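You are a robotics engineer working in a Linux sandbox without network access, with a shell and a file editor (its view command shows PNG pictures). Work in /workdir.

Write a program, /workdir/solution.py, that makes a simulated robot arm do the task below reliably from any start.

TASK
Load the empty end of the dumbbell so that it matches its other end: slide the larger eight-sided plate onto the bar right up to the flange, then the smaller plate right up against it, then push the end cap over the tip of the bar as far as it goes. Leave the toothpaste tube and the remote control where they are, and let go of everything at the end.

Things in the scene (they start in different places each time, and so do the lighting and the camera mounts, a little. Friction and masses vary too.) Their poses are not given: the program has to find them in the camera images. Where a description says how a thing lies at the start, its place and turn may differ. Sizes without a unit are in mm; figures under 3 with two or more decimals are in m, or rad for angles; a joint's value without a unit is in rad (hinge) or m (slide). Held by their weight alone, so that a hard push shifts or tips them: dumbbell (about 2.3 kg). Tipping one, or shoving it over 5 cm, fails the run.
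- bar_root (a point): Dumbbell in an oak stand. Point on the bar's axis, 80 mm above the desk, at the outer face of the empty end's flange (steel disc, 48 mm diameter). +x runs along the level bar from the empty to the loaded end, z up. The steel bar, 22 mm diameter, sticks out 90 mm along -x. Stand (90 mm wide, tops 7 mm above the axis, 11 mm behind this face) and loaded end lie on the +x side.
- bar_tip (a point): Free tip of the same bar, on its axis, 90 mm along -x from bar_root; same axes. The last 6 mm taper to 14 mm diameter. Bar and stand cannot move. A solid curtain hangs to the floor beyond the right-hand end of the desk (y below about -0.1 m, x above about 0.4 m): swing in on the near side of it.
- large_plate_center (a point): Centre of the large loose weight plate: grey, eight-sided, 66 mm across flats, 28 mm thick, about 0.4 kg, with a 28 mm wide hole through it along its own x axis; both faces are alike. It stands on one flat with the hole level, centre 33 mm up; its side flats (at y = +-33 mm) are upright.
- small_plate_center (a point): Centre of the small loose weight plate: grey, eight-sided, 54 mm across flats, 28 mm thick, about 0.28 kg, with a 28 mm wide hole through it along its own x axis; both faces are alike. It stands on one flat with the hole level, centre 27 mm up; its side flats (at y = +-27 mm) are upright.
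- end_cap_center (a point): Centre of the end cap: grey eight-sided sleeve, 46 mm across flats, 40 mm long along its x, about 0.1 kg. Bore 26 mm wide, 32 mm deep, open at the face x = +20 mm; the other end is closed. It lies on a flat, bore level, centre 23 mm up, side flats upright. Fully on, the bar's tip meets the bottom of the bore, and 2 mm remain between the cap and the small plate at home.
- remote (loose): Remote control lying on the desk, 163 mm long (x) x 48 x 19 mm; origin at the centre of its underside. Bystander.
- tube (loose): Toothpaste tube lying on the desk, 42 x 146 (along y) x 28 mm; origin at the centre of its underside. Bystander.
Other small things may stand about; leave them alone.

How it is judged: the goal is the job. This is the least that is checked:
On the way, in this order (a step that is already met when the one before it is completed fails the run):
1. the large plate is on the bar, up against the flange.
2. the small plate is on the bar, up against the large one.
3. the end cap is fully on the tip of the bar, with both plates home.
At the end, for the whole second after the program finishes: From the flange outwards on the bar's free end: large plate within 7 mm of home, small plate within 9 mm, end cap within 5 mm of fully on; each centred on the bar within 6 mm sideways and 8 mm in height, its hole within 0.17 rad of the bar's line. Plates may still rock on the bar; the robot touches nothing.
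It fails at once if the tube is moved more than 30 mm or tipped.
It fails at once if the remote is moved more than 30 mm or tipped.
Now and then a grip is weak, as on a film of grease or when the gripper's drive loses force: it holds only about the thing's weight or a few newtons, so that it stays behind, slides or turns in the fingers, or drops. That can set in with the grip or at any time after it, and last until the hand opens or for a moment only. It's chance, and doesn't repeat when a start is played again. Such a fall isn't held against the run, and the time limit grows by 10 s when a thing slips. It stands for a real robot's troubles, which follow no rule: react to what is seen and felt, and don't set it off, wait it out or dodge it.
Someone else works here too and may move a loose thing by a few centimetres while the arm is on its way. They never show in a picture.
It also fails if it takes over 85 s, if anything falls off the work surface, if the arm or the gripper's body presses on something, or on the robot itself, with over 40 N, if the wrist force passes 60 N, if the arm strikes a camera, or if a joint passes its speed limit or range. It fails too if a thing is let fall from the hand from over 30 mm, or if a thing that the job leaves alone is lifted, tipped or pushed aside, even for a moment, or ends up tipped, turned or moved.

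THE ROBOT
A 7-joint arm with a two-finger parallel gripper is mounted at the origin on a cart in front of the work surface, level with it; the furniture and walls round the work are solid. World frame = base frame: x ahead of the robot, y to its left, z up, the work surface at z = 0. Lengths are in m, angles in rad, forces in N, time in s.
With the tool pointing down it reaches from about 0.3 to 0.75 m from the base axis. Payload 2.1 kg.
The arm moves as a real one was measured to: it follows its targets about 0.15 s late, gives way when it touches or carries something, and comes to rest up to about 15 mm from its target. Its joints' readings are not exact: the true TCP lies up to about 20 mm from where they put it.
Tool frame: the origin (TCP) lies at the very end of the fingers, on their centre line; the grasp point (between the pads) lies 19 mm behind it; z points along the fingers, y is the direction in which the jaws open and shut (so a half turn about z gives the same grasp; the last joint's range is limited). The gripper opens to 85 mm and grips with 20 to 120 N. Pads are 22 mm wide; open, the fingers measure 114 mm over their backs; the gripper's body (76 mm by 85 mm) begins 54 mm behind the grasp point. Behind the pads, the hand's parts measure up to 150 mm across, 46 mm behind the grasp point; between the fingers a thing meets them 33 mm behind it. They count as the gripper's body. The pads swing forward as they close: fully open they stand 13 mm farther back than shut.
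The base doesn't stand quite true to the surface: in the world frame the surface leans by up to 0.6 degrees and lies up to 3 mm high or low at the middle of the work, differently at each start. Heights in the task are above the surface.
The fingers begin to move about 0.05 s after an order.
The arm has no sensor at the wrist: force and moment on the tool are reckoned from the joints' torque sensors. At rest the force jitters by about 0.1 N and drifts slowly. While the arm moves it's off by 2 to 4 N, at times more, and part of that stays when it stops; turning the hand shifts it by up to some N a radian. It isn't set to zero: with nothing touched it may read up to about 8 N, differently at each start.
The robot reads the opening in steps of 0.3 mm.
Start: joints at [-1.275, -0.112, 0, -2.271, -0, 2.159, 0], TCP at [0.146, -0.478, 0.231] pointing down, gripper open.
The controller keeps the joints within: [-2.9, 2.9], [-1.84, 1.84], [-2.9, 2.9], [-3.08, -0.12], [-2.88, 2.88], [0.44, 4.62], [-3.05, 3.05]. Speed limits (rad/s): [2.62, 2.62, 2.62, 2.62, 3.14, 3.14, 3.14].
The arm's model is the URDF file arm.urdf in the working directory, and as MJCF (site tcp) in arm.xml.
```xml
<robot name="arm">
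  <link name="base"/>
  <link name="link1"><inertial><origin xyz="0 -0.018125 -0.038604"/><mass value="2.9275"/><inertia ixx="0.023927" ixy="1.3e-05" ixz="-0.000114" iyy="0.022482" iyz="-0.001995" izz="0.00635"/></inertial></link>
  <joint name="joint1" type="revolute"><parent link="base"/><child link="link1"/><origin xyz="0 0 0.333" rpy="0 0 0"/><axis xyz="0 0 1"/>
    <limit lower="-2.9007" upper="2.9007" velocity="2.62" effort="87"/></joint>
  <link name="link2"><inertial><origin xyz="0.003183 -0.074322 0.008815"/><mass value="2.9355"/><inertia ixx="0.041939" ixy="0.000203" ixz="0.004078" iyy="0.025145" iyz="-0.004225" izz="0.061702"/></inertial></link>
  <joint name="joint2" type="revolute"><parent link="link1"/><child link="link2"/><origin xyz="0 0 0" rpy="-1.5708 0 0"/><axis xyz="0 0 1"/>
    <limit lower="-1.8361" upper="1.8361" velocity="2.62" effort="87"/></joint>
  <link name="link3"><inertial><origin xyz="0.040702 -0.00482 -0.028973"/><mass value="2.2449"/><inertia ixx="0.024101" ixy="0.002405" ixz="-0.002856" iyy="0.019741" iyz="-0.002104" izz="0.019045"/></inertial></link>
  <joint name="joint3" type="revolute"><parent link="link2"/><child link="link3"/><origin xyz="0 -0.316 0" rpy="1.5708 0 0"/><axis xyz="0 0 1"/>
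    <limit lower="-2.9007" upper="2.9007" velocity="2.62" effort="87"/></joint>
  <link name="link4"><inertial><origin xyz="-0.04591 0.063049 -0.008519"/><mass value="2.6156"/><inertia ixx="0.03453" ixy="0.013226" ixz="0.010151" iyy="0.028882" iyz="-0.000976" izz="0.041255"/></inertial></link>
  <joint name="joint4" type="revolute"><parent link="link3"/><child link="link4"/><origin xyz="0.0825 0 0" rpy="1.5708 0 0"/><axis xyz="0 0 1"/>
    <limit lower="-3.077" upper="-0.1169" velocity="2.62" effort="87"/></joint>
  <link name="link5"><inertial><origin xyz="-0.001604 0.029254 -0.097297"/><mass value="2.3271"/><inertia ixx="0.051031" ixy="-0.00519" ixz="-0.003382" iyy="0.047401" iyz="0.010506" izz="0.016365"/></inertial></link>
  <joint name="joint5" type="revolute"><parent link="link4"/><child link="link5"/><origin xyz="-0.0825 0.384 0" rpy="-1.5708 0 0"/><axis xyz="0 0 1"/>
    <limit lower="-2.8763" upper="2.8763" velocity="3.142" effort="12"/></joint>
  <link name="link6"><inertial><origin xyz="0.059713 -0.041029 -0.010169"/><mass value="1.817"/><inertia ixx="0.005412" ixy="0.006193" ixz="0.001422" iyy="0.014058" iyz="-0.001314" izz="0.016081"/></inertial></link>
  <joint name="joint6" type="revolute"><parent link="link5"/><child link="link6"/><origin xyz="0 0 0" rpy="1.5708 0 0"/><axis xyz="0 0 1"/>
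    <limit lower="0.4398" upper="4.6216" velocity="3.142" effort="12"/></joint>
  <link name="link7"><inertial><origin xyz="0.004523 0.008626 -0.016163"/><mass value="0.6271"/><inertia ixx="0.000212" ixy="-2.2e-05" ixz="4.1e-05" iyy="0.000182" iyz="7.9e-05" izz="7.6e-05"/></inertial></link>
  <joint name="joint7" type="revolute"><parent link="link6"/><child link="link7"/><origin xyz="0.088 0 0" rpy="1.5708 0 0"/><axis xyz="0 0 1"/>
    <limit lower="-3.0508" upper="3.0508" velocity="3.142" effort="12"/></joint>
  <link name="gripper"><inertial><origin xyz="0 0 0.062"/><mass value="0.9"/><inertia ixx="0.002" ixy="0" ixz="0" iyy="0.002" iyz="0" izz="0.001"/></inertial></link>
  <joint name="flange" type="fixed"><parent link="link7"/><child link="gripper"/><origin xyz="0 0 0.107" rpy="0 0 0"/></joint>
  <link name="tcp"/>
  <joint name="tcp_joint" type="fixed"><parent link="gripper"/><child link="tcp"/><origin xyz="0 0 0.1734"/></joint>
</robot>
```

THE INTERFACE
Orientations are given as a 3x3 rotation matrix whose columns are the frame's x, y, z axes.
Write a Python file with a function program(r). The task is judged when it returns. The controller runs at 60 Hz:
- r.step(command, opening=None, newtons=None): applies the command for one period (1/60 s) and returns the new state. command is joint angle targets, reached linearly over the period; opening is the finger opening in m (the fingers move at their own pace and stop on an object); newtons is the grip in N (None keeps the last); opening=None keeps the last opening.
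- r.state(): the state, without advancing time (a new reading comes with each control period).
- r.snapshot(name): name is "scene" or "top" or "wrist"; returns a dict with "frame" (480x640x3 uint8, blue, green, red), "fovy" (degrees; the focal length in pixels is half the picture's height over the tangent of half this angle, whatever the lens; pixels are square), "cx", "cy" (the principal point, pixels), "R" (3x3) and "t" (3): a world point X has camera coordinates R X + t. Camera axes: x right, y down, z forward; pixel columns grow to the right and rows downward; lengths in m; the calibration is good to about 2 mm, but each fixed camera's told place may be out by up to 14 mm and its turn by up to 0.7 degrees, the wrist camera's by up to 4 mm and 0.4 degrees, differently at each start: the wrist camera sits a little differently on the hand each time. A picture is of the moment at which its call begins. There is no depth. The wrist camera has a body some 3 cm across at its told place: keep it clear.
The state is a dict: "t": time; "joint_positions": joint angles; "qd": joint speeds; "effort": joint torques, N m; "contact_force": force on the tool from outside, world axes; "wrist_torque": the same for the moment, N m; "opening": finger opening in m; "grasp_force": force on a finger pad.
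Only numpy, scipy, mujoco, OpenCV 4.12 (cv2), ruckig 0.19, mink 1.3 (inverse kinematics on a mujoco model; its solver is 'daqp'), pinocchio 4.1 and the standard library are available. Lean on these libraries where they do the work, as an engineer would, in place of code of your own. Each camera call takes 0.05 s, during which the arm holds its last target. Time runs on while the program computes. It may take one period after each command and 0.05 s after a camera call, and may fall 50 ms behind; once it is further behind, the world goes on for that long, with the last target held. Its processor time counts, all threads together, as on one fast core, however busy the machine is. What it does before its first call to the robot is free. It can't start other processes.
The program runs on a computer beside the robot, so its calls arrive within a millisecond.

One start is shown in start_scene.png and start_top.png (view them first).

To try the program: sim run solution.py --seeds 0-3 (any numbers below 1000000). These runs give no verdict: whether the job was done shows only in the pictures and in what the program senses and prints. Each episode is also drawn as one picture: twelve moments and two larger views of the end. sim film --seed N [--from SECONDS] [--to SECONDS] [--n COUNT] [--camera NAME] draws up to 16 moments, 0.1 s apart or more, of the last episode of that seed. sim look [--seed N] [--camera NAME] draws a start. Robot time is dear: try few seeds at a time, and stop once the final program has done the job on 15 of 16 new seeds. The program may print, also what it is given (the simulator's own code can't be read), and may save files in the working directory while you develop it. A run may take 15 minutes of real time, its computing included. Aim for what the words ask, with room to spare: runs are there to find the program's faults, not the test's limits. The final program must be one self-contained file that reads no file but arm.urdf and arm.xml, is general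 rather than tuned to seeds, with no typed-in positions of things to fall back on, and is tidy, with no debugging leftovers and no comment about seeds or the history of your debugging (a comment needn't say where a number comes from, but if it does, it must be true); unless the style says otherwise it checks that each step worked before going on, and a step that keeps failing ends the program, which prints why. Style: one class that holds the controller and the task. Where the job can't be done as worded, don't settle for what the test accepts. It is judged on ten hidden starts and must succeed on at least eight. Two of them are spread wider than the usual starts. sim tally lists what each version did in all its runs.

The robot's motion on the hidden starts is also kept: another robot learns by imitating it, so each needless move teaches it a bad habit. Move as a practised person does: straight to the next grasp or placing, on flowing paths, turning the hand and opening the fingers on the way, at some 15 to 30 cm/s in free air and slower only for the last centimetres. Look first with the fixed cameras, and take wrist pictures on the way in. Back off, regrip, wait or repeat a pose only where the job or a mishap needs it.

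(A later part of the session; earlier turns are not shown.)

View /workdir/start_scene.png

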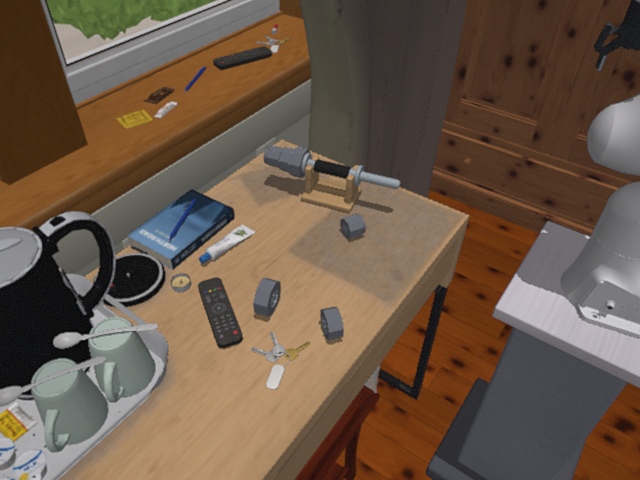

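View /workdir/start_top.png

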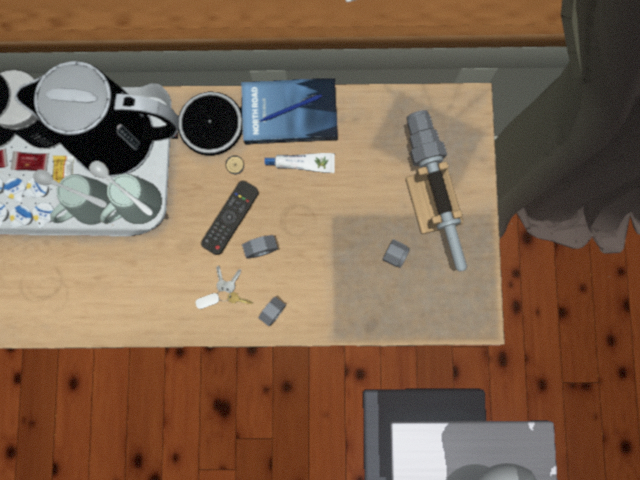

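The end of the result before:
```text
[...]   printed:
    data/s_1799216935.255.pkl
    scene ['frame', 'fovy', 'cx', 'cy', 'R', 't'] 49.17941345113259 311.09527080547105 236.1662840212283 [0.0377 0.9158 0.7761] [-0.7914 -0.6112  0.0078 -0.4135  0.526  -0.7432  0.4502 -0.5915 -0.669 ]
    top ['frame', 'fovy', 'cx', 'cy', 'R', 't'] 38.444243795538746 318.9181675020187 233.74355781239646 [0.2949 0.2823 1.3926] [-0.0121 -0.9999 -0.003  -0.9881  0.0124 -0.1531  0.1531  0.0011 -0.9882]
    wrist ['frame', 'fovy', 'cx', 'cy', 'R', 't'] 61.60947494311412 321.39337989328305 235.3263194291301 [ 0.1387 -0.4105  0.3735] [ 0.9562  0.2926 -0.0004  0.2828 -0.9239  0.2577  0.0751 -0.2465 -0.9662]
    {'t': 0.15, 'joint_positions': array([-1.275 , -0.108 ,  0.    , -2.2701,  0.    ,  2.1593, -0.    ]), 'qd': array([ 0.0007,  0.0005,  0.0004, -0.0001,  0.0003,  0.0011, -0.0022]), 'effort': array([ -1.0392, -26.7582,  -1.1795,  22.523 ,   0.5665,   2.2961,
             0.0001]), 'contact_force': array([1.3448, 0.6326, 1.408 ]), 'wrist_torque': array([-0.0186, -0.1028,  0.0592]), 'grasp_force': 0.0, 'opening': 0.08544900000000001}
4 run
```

```bash
cd /workdir; rm data/*; cat > grab.py <<'E'
import pickle,time,numpy as np,os
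def program(r):
    d={n:r.snapshot(n) for n in ("scene","top","wrist")}
    d['state']=r.state()
    fn=f'data/tmp_{os.urandom(4).hex()}.pkl'
    pickle.dump(d,open(fn,'wb'))
    print("FILE",fn)
E
cat > run.sh <<'E'
#!/bin/bash
# run.sh program seeds prefix : runs and renames the saved records by seed
sim run $1 --seeds $2 > last.log 2>&1
python - $3 <<'P'
import re,os,sys
seed=None
for l in open('last.log'):
    m=re.match(r'seed (\d+)',l)
    if m: seed=m.group(1)
    m=re.search(r'FILE (\S+)',l)
    if m: os.rename(m.group(1),f'data/{sys.argv[1]}_{seed}.pkl')
    else: print(l,end='')
P
E
chmod +x run.sh; ./run.sh grab.py 0-23 s | tail -3; ls data
python -c "
import cv2,numpy as np,pickle
rows=[]
for i in (0,1,2,3):
    d=pickle.load(open(f'data/s_{i}.pkl','rb'))
    a=cv2.resize(d['top']['frame'][90:340,220:500],None,fx=3,fy=3,interpolation=cv2.INTER_CUBIC)
    b=cv2.resize(d['scene']['frame'][120:370,190:470],None,fx=3,fy=3,interpolation=cv2.INTER_CUBIC)
    rows.append(np.hstack([a,b]))
cv2.imwrite('m.png',np.vstack(rows[:2]));cv2.imwrite('m2.png',np.vstack(rows[2:]))"
```

View /workdir/m.png

View /workdir/m2.png

```text
  peaks (forces smoothed over 0.04 s; joint_speed as a share of its limit): {'wrist_N': 0.05, 'joint_speed': 0.0}
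  printed:
24 run
s_0.pkl
s_1.pkl
s_10.pkl
s_11.pkl
s_12.pkl
s_13.pkl
s_14.pkl
s_15.pkl
s_16.pkl
s_17.pkl
s_18.pkl
s_19.pkl
s_2.pkl
s_20.pkl
s_21.pkl
s_22.pkl
s_23.pkl
s_3.pkl
s_4.pkl
s_5.pkl
s_6.pkl
s_7.pkl
s_8.pkl
s_9.pkl
```

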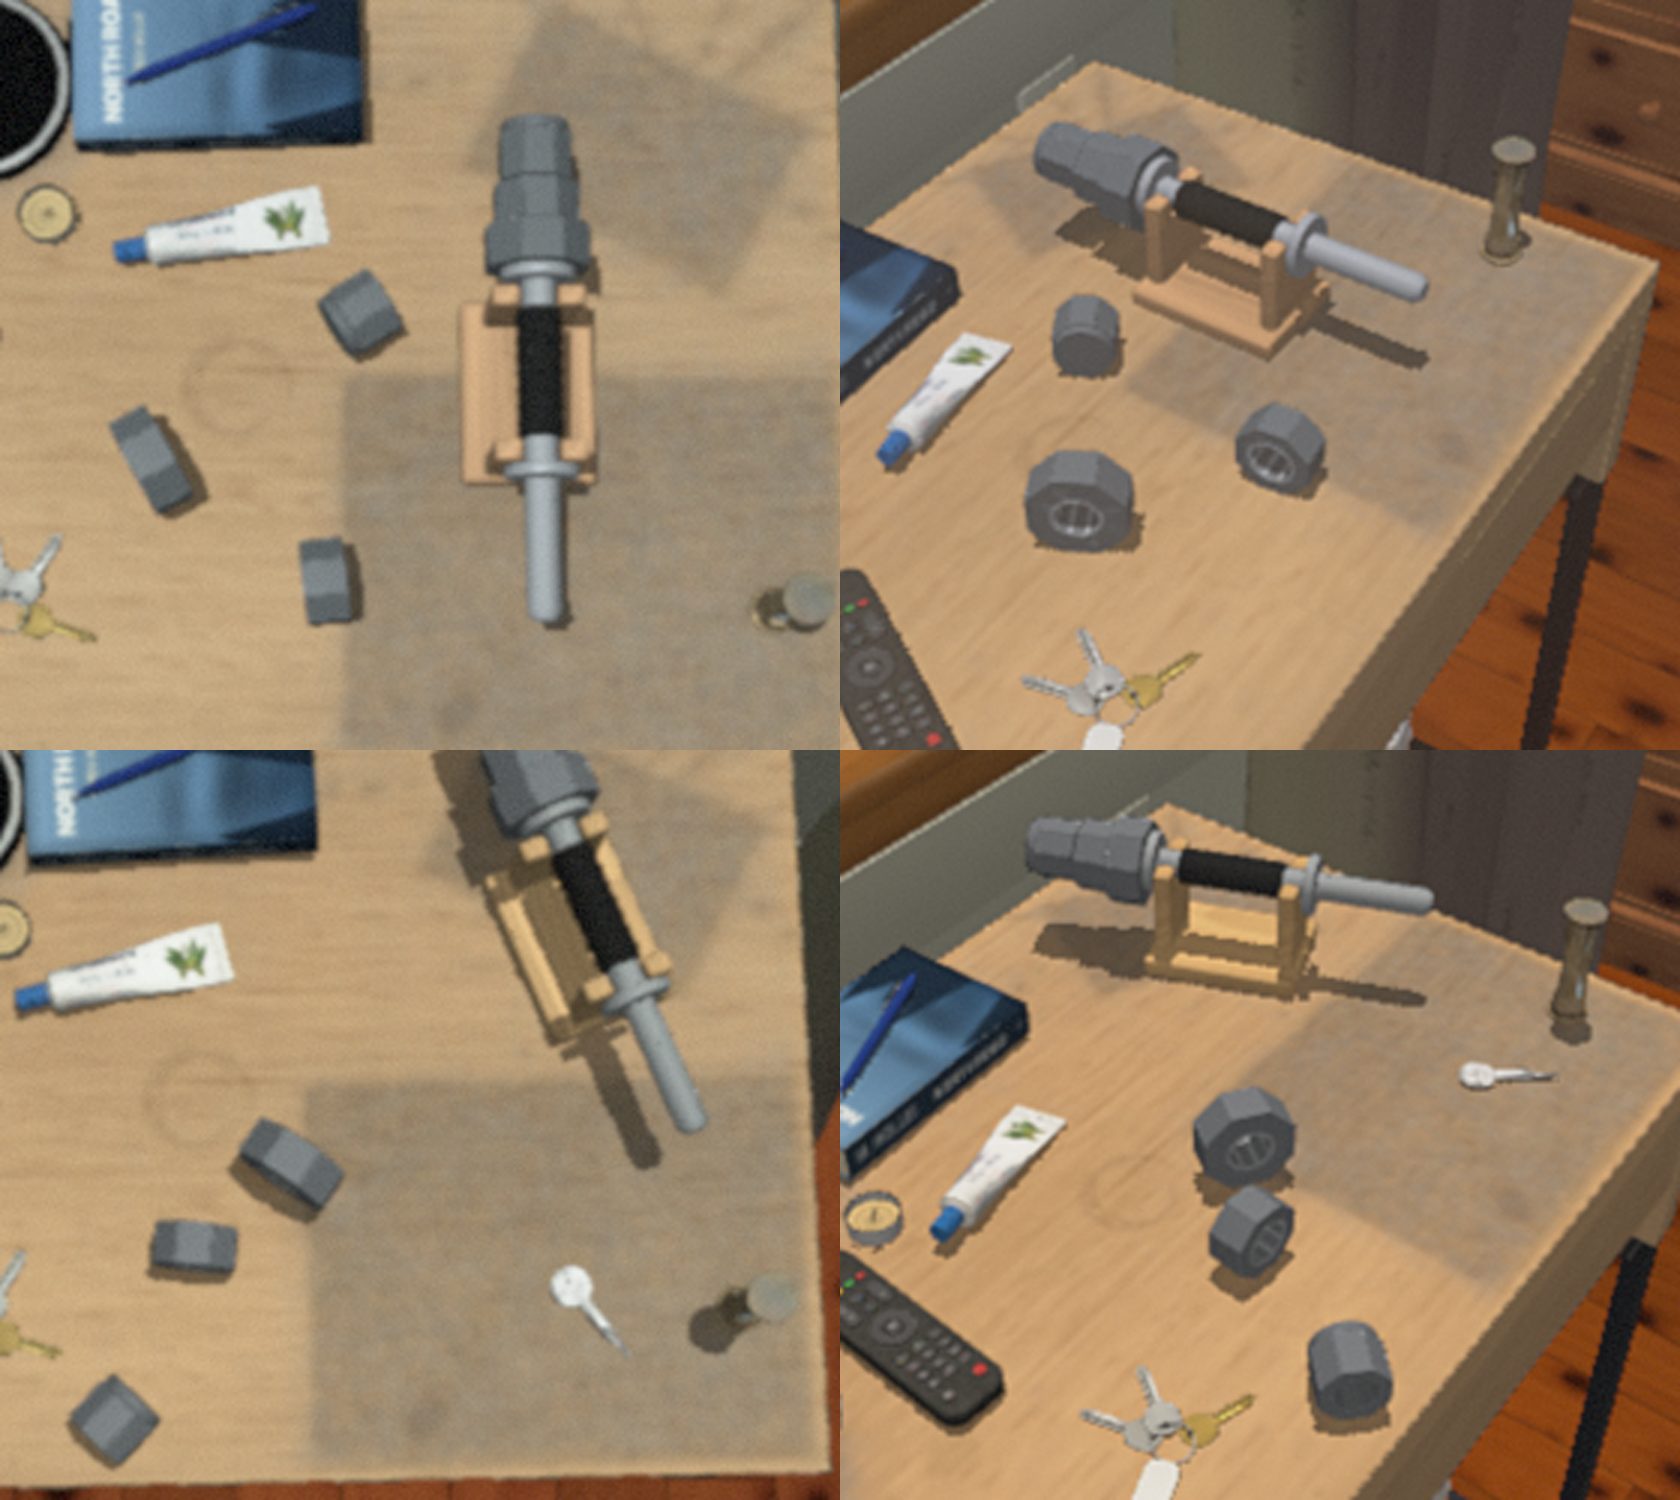

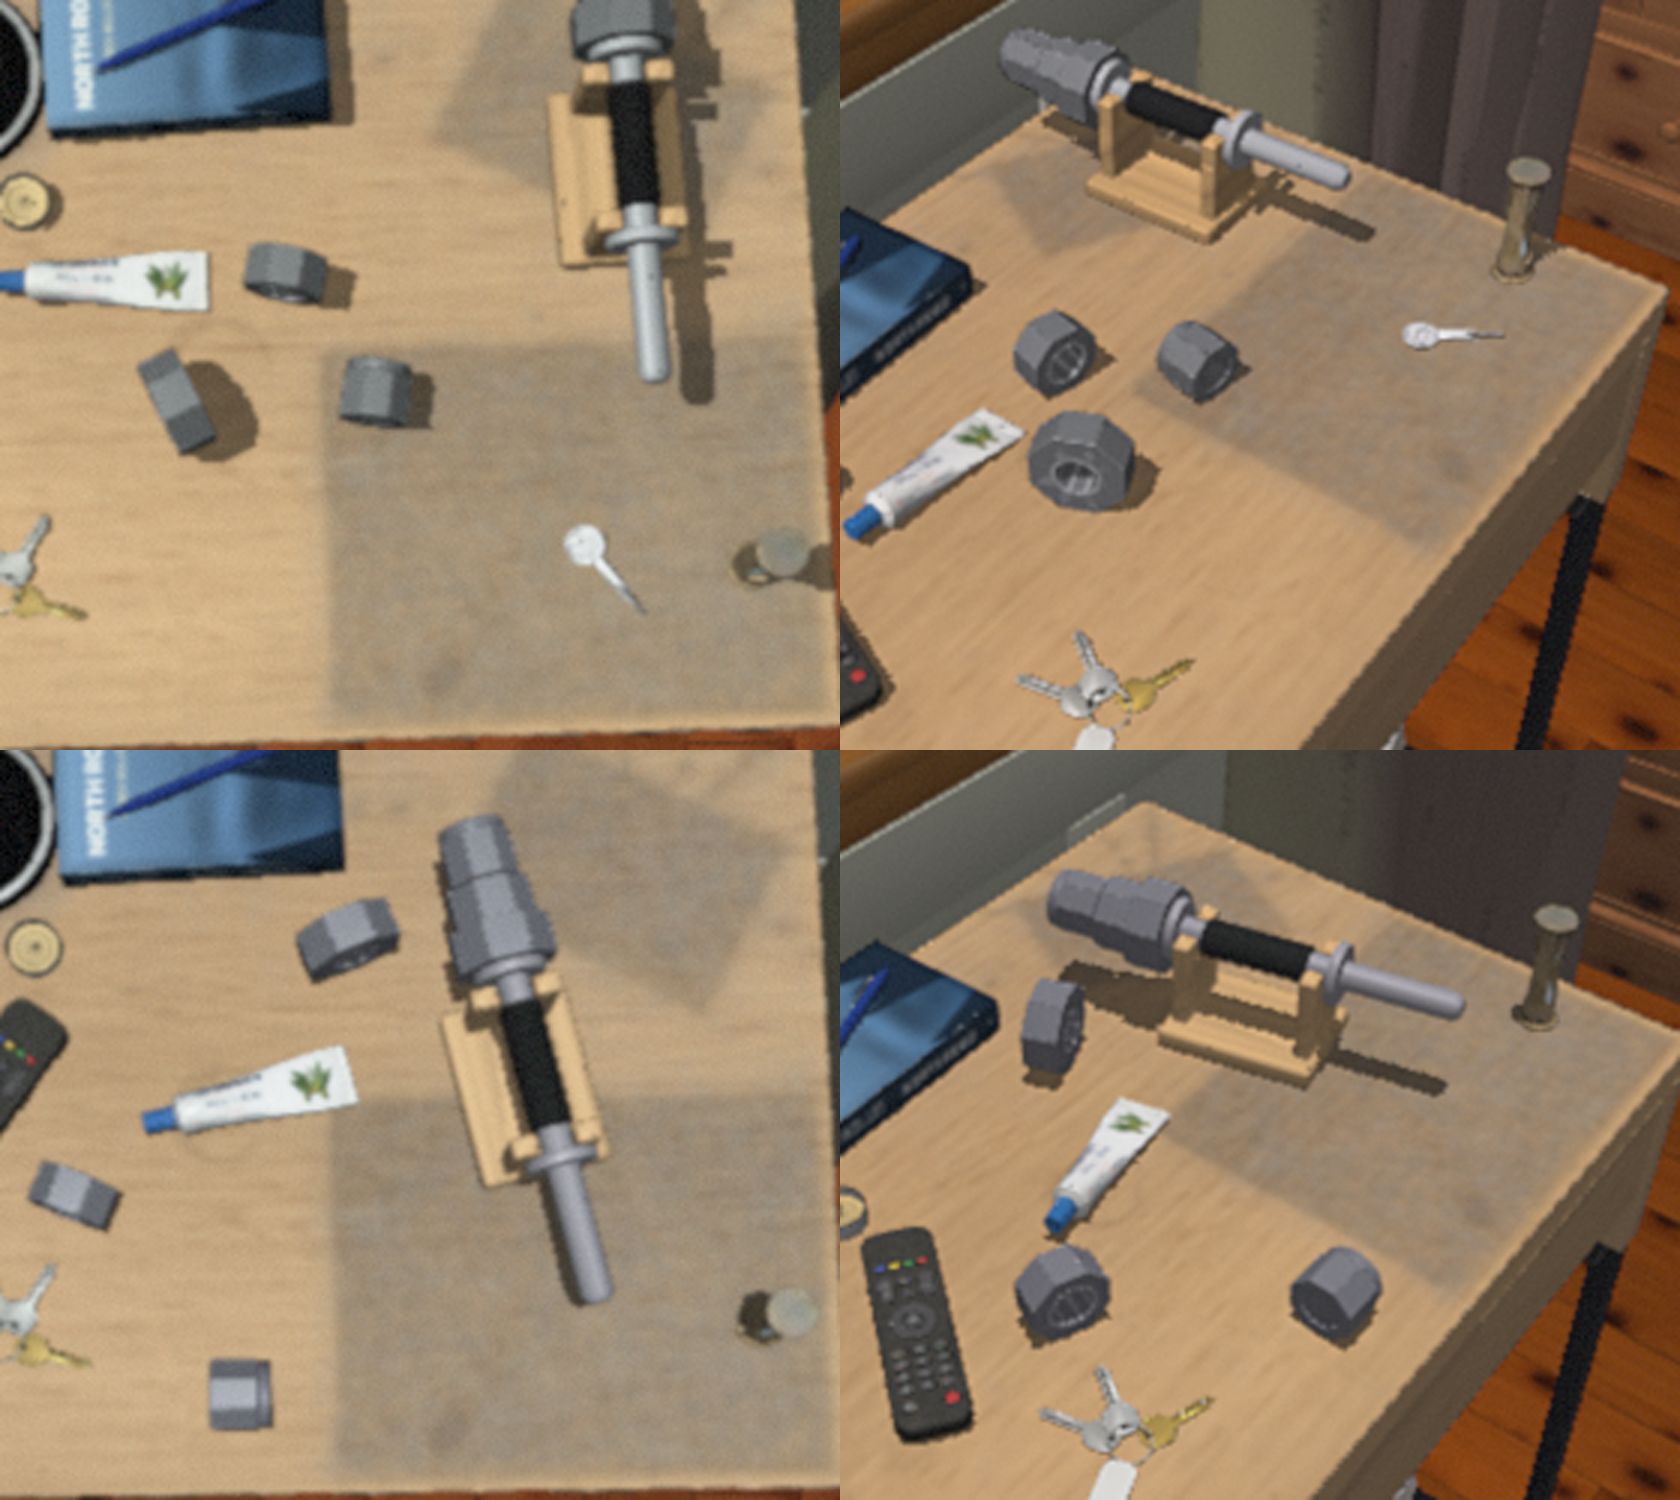

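```bash
cd /workdir; cat > t1.py <<'E'
import cv2,numpy as np,pickle
ims=[]
for i in range(24):
    d=pickle.load(open(f'data/s_{i}.pkl','rb'))
    f=cv2.GaussianBlur(d['top']['frame'].astype(np.float32),(0,0),0.7)
    w=(f[...,2]-f[...,0])/(f[...,2]+f[...,0]+10)
    g=np.clip((w+0.1)/0.4*255,0,255).astype(np.uint8)
    ims.append(g[70:360,180:520])
cv2.imwrite('m.png',np.vstack([np.hstack(ims[i*6:i*6+6]) for i in range(4)]))
ims=[pickle.load(open(f'data/s_{i}.pkl','rb'))['top']['frame'][70:360,180:520] for i in range(24)]
cv2.imwrite('m2.png',np.vstack([np.hstack(ims[i*6:i*6+6]) for i in range(4)]))
d=pickle.load(open(f'data/s_0.pkl','rb'))['top']
def bp(u,v,z):
    f=240/np.tan(np.radians(d['fovy'])/2);R=np.array(d['R']);c=-R.T@d['t'];r=R.T@[(u-d['cx'])/f,(v-d['cy'])/f,1];return c+r*(z-c[2])/r[2]
for p in [(155,460,.033),(328,580,.027),(360,315,.023),(545,622,.08),(541,475,.08),(540,435,.08),(540,308,.08),(538,262,.08),(535,117,.08),(805,600,.1)]:
    print(p,bp(220+p[0]/3,90+p[1]/3,p[2]).round(3))
E
python t1.py
```

View /workdir/m.png

View /workdir/m2.png

```text
(155, 460, 0.033) [0.51  0.396 0.033]
(328, 580, 0.027) [0.431 0.282 0.027]
(360, 315, 0.023) [0.61  0.26  0.023]
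(545, 622, 0.08) [0.4   0.147 0.08 ]
(541, 475, 0.08) [0.493 0.147 0.08 ]
(540, 435, 0.08) [0.519 0.147 0.08 ]
(540, 308, 0.08) [0.602 0.145 0.08 ]
(538, 262, 0.08) [0.632 0.146 0.08 ]
(535, 117, 0.08) [0.729 0.146 0.08 ]
(805, 600, 0.1) [ 0.412 -0.012  0.1  ]
```

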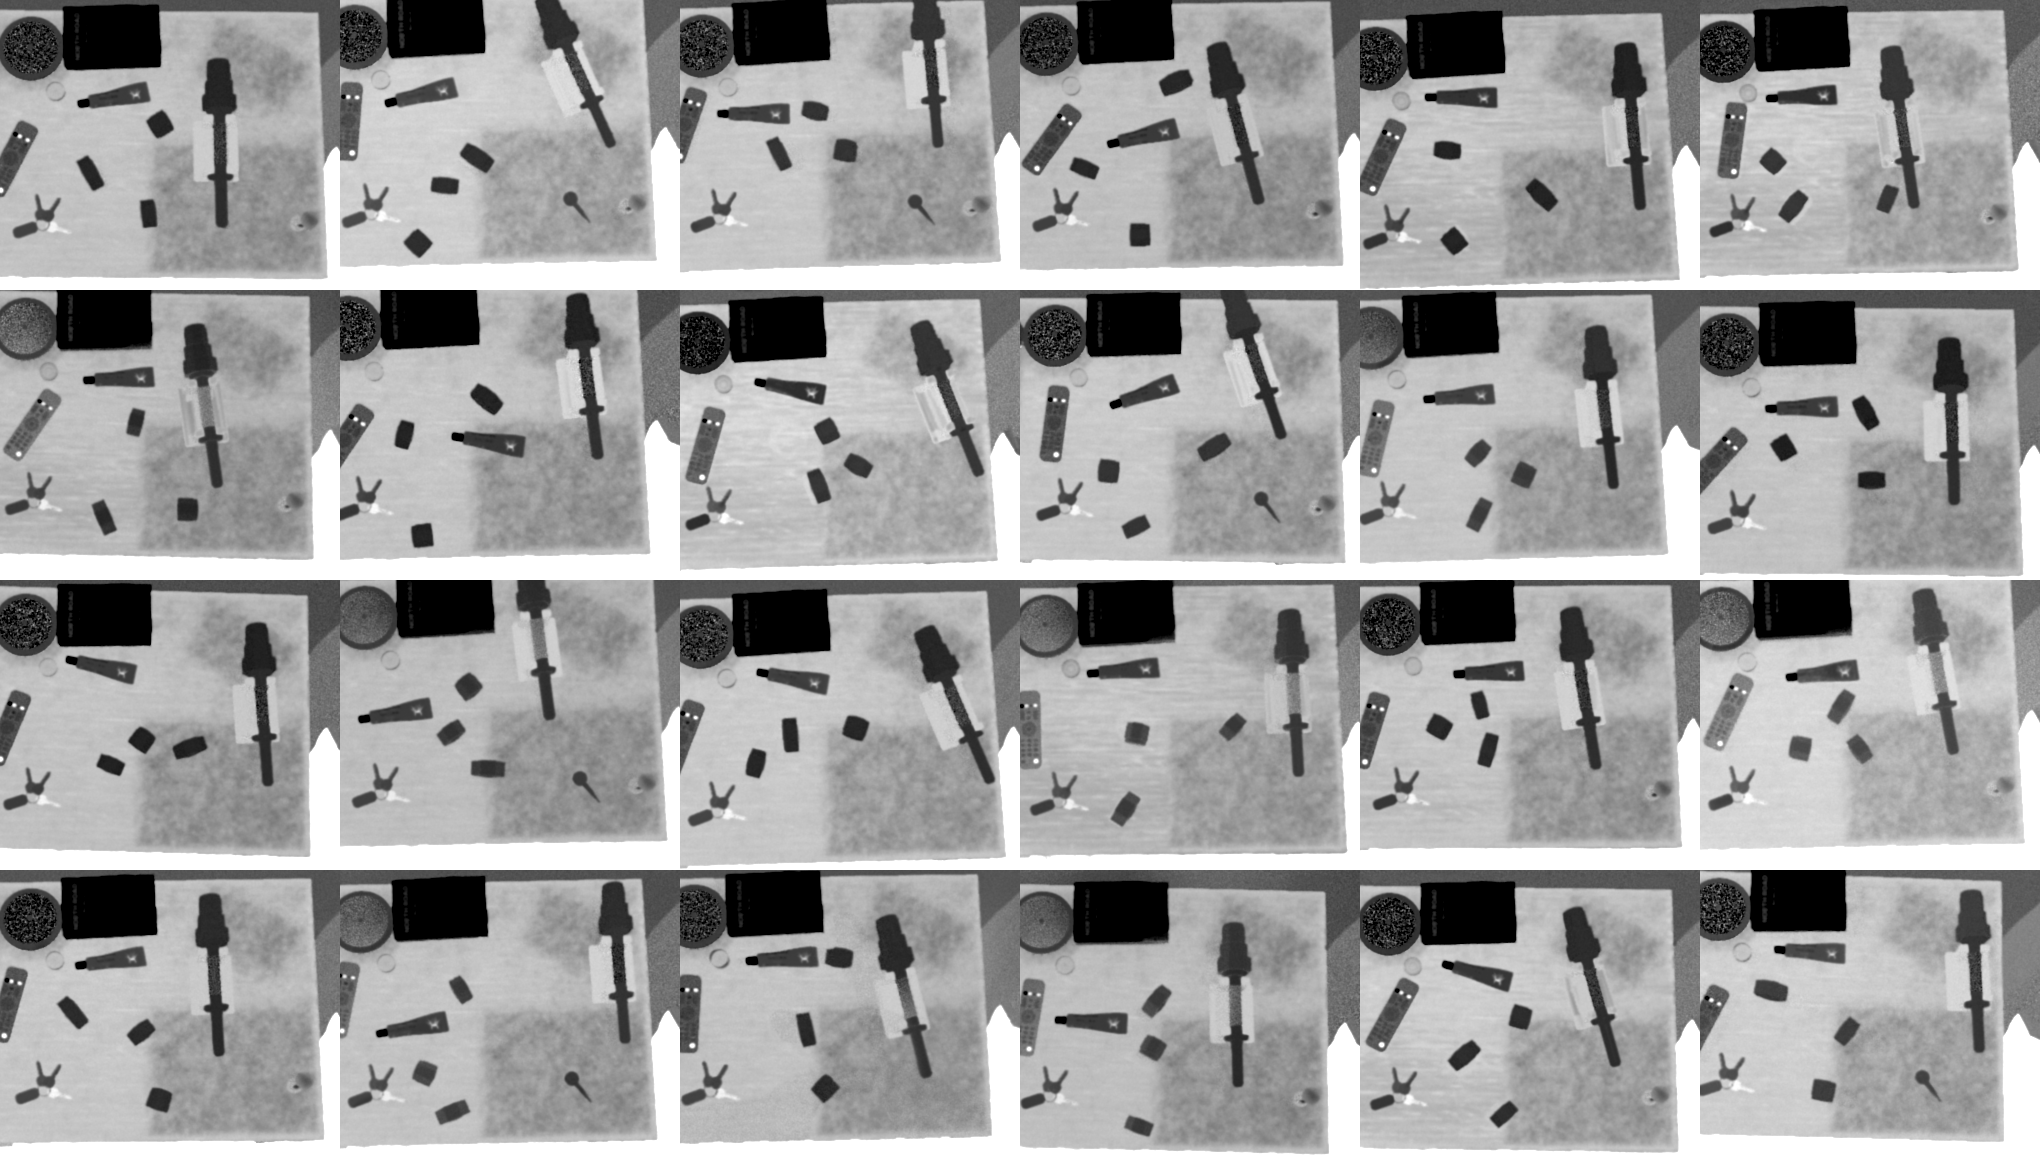

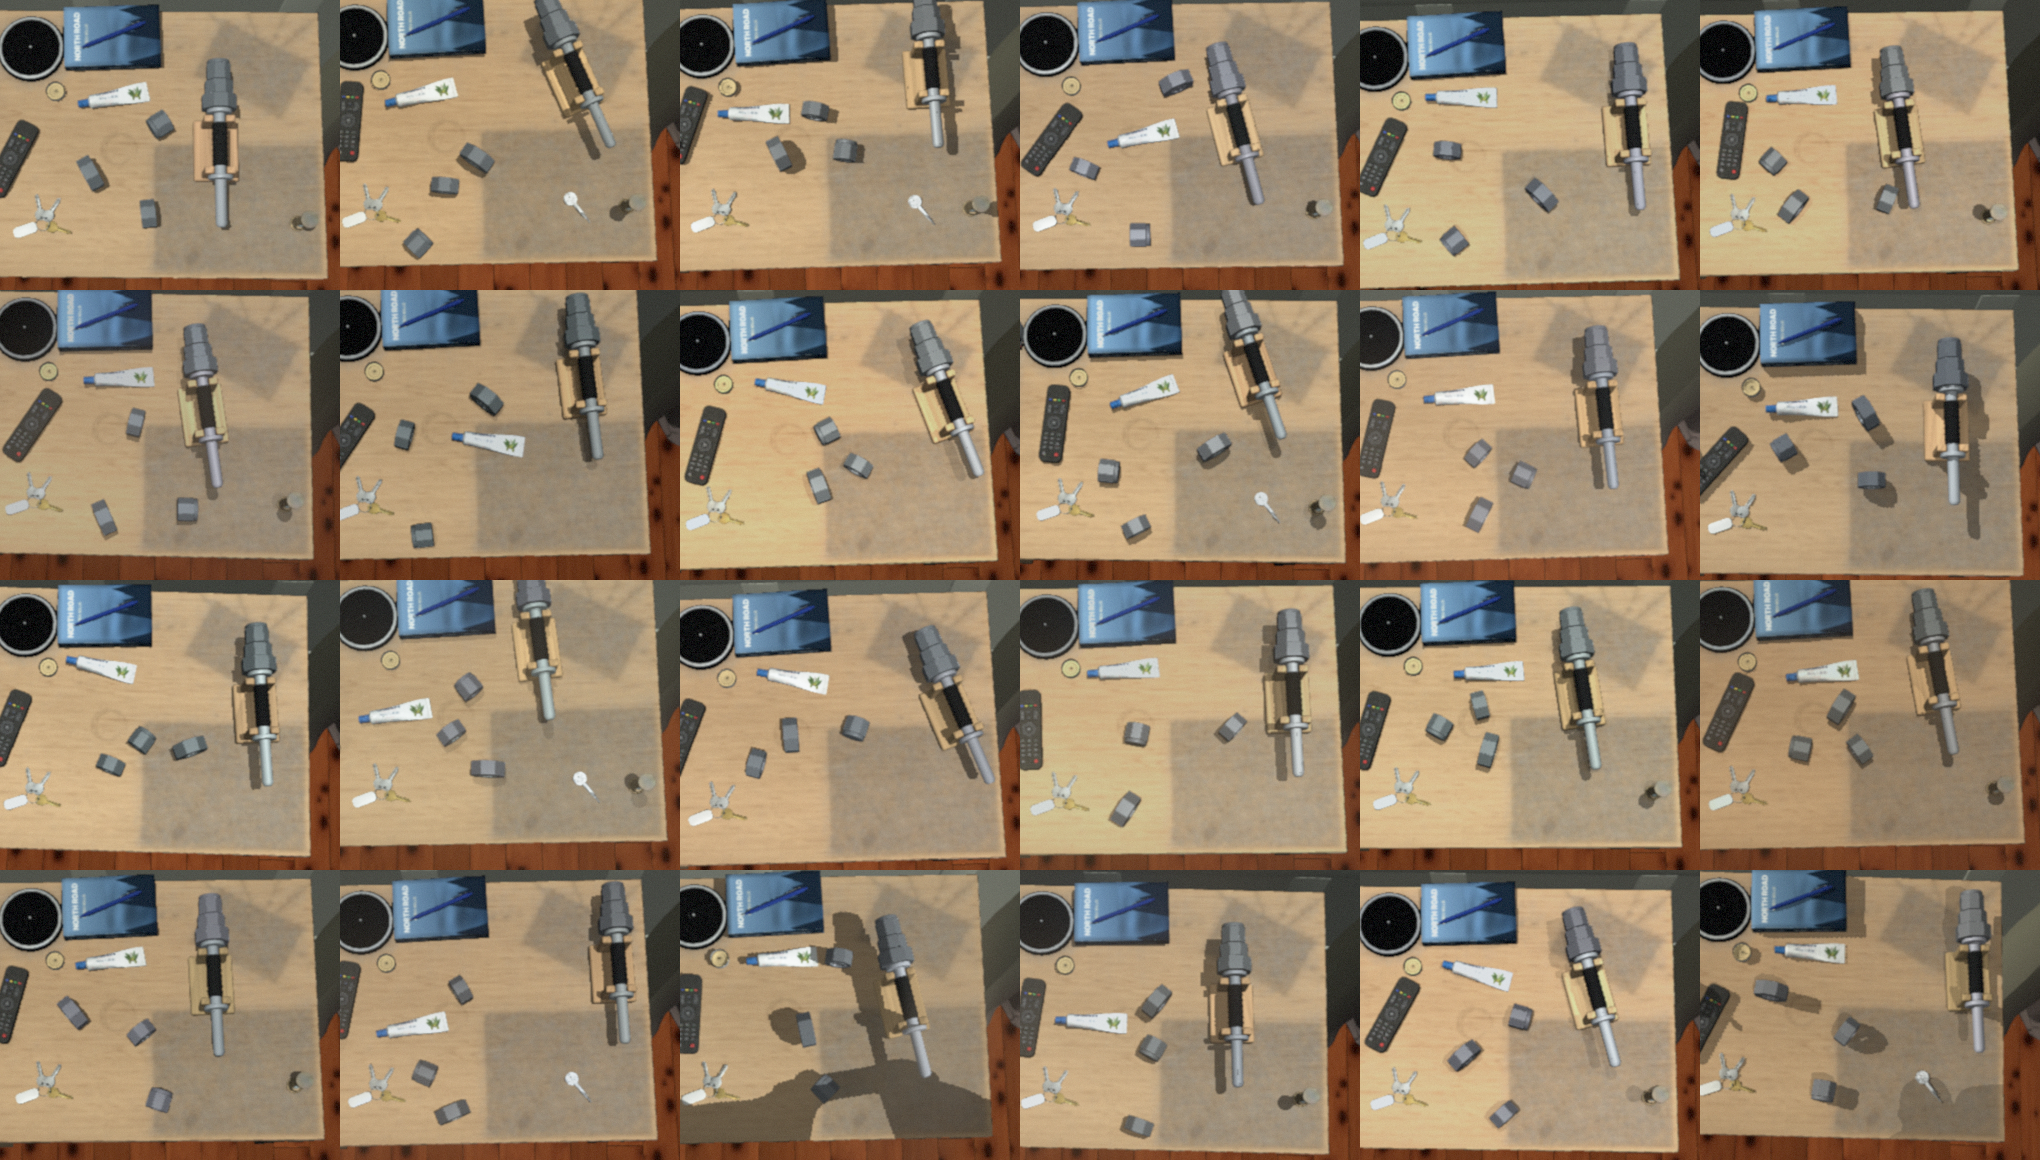

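```bash
cd /workdir; cat > t2.py <<'E'
import mujoco,numpy as np,pickle
from scipy.optimize import least_squares
from scipy.spatial.transform import Rotation as Ro
np.set_printoptions(precision=3,suppress=True,linewidth=150)
m=mujoco.MjModel.from_xml_path('arm.xml');d=mujoco.MjData(m)
def fk(q):
    d.qpos[:]=q;mujoco.mj_kinematics(m,d);return d.site_xpos[0].copy(),d.site_xmat[0].reshape(3,3).copy()
s=pickle.load(open('data/s_0.pkl','rb'));p,R=fk(s['state']['joint_positions']);w=s['wrist'];Rc=np.array(w['R'])
print(p,R);print(R.T@(-Rc.T@w['t']-p)*1000,R.T@Rc.T)
def ik(p,yaw,roll,q3):
    Rt=Ro.from_euler('ZX',[yaw,np.pi+roll]).as_matrix()
    def f(q):
        a,b=fk(q);return np.r_[a-p,Ro.from_matrix(Rt.T@b).as_rotvec(),q[2]-q3]
    return least_squares(f,[0,0,q3,-2.4,0,2.4,-yaw]).x
for x in (0.34,0.42,0.5,0.62):
  for roll,q3 in ((0,0),(0.15,0),(0,0.3),(0,0.6),(0,1.0)):
    print(x,roll,q3,ik([x,0,0.07],np.pi,roll,q3))
E
python t2.py
```

```text
[ 0.146 -0.478  0.23 ] [[ 0.292 -0.957 -0.001]
 [-0.957 -0.292  0.003]
 [-0.003 -0.    -1.   ]]
[ -67.274  -13.025 -143.508] [[-0.001  0.966  0.26 ]
 [-1.    -0.001  0.   ]
 [ 0.    -0.26   0.966]]
0.34 0 0 [-0.    -0.226 -0.    -2.914 -0.     2.688 -3.142]
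0.34 0.15 0 [ 0.05  -0.215  0.    -2.897 -0.324  2.653 -2.803]
0.34 0 0.3 [-0.26  -0.234  0.3   -2.912  0.156  2.683 -3.249]
0.34 0 0.6 [-0.517 -0.262  0.6   -2.905  0.325  2.665 -3.366]
0.34 0 1.0 [-0.853 -0.358  1.    -2.883  0.609  2.6   -3.563]
0.42 0 0 [-0.    -0.014  0.    -2.664 -0.     2.65  -3.142]
0.42 0.15 0 [ 0.046 -0.005 -0.    -2.649 -0.303  2.618 -2.831]
0.42 0 0.3 [-0.298 -0.014  0.3   -2.664  0.009  2.65  -3.148]
0.42 0 0.6 [-0.597 -0.017  0.6   -2.664  0.02   2.65  -3.156]
0.42 0 1.0 [-0.992 -0.025  1.    -2.664  0.045  2.65  -3.174]
0.5 0 0 [-0.     0.174 -0.    -2.4   -0.     2.574 -3.142]
0.5 0.15 0 [ 0.045  0.182  0.    -2.387 -0.269  2.546 -2.872]
0.5 0 0.3 [-0.308  0.183  0.3   -2.399 -0.1    2.572 -3.07 ]
0.5 0 0.6 [-0.618  0.213  0.6   -2.395 -0.22   2.561 -2.985]
0.5 0 1.0 [-1.033  0.337  1.    -2.378 -0.488  2.507 -2.796]
0.62 0 0 [-0.     0.457  0.    -1.95  -0.     2.407 -3.142]
0.62 0.15 0 [ 0.045  0.464 -0.    -1.94  -0.219  2.385 -2.935]
0.62 0 0.3 [-0.285  0.477  0.3   -1.947 -0.201  2.395 -3.01 ]
0.62 0 0.6 [-0.564  0.546  0.6   -1.934 -0.426  2.353 -2.867]
0.62 0 1.0 [-0.896  0.767  1.    -1.899 -0.806  2.198 -2.647]
```

```bash
cd /workdir; cat > probe.py <<'E'
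import pickle,os,numpy as np,mujoco,mink
from scipy.spatial.transform import Rotation as Ro
def program(r):
    m=mujoco.MjModel.from_xml_path('arm.xml');cf=mink.Configuration(m)
    ft=mink.FrameTask('tcp','site',1,0.5);pt=mink.PostureTask(m,[0,0,0.1,0,0,0,0]);pt.set_target(np.zeros(7))
    st=r.state();cf.update(st['joint_positions']);log=[];pics=[]
    cur=np.array([.146,-.478,.231,-1.275,0.])
    def step(x,**k):
        R=Ro.from_euler('ZX',[x[3],np.pi+x[4]]).as_matrix()
        ft.set_target(mink.SE3.from_rotation_and_translation(mink.SO3.from_matrix(R),x[:3]))
        for _ in range(2): cf.integrate_inplace(mink.solve_ik(cf,[ft,pt],1,'daqp',damping=1e-6),1)
        s=r.step(cf.q,**k);log.append((cf.q.copy(),s))
    def go(x,T,wait=0.6,pic=True,**k):
        nonlocal cur
        x=np.array(x,float);n=int(T*60)
        for i in range(n):
            s=(i+1)/n;s=s**3*(10-15*s+6*s*s);step(cur+(x-cur)*s,**k)
        cur=x
        for i in range(int(wait*60)): step(x,**k)
        if pic: s=r.state();pics.append((r.snapshot('wrist'),s))
    go([.3,-.15,.24,-.6,0],2,0,False)
    go([.40,.08,.22,0,0],1.5)
    go([.45,.147,.16,0,0],1.2)
    go([.43,.282,.13,-1.5,0],1.5)
    go([.61,.26,.13,-0.9,0],1.5)
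    go([.51,.396,.16,-1.07,0],1.5)
    go([.51,.396,.09,-1.07,0],1.0)
    go([.51,.396,.03,-1.07,0],1.0)
    go(cur,0.1,0.9,opening=0.,newtons=60)
    go([.51,.396,.14,-1.07,0],1.0)
    go([.34,.147,.14,-2.6,0],2.0)
    go([.34,.147,.075,-2.7,0],1.0)
    go([.35,.147,.075,-2.7,0],1.0)
    go([.35,.150,.075,-2.7,0],0.5)
    go([.35,.147,.078,-2.7,0],0.5)
    go([.35,.147,.14,-2.7,0],0.8,0,False)
    go([.35,.147,.14,-1,0],1.5,0,False)
    go([.35,.147,.14,1.5,0],2,0,False)
    go([.35,.147,.14,np.pi,0],1.5)
    go([.35,.147,.075,np.pi,0],1)
    fn=f'data/tmp_{os.urandom(4).hex()}.pkl';pickle.dump((log,pics),open(fn,'wb'));print("FILE",fn)
E
./run.sh probe.py 0 p; ls pics | tail -3
python -c "
import cv2,numpy as np,pickle
log,pics=pickle.load(open('data/p_0.pkl','rb'))
ims=[p[0]['frame'] for p in pics];print(len(ims));ims=ims[:11]+ims[-1:]
cv2.imwrite('m.png',np.vstack([np.hstack(ims[i*3:i*3+3]) for i in range(4)]))"
```

View /workdir/m.png

```text
seed 0: ran (36.1 s)
  peaks (forces smoothed over 0.04 s; joint_speed as a share of its limit): {'wrist_N': 11.81, 'joint_speed': 0.71}
  printed:
seed 0 drawn, picture: /workdir/pics/film_29_0.png
1 run
look_7.png
look_8.png
look_9.png
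16
```

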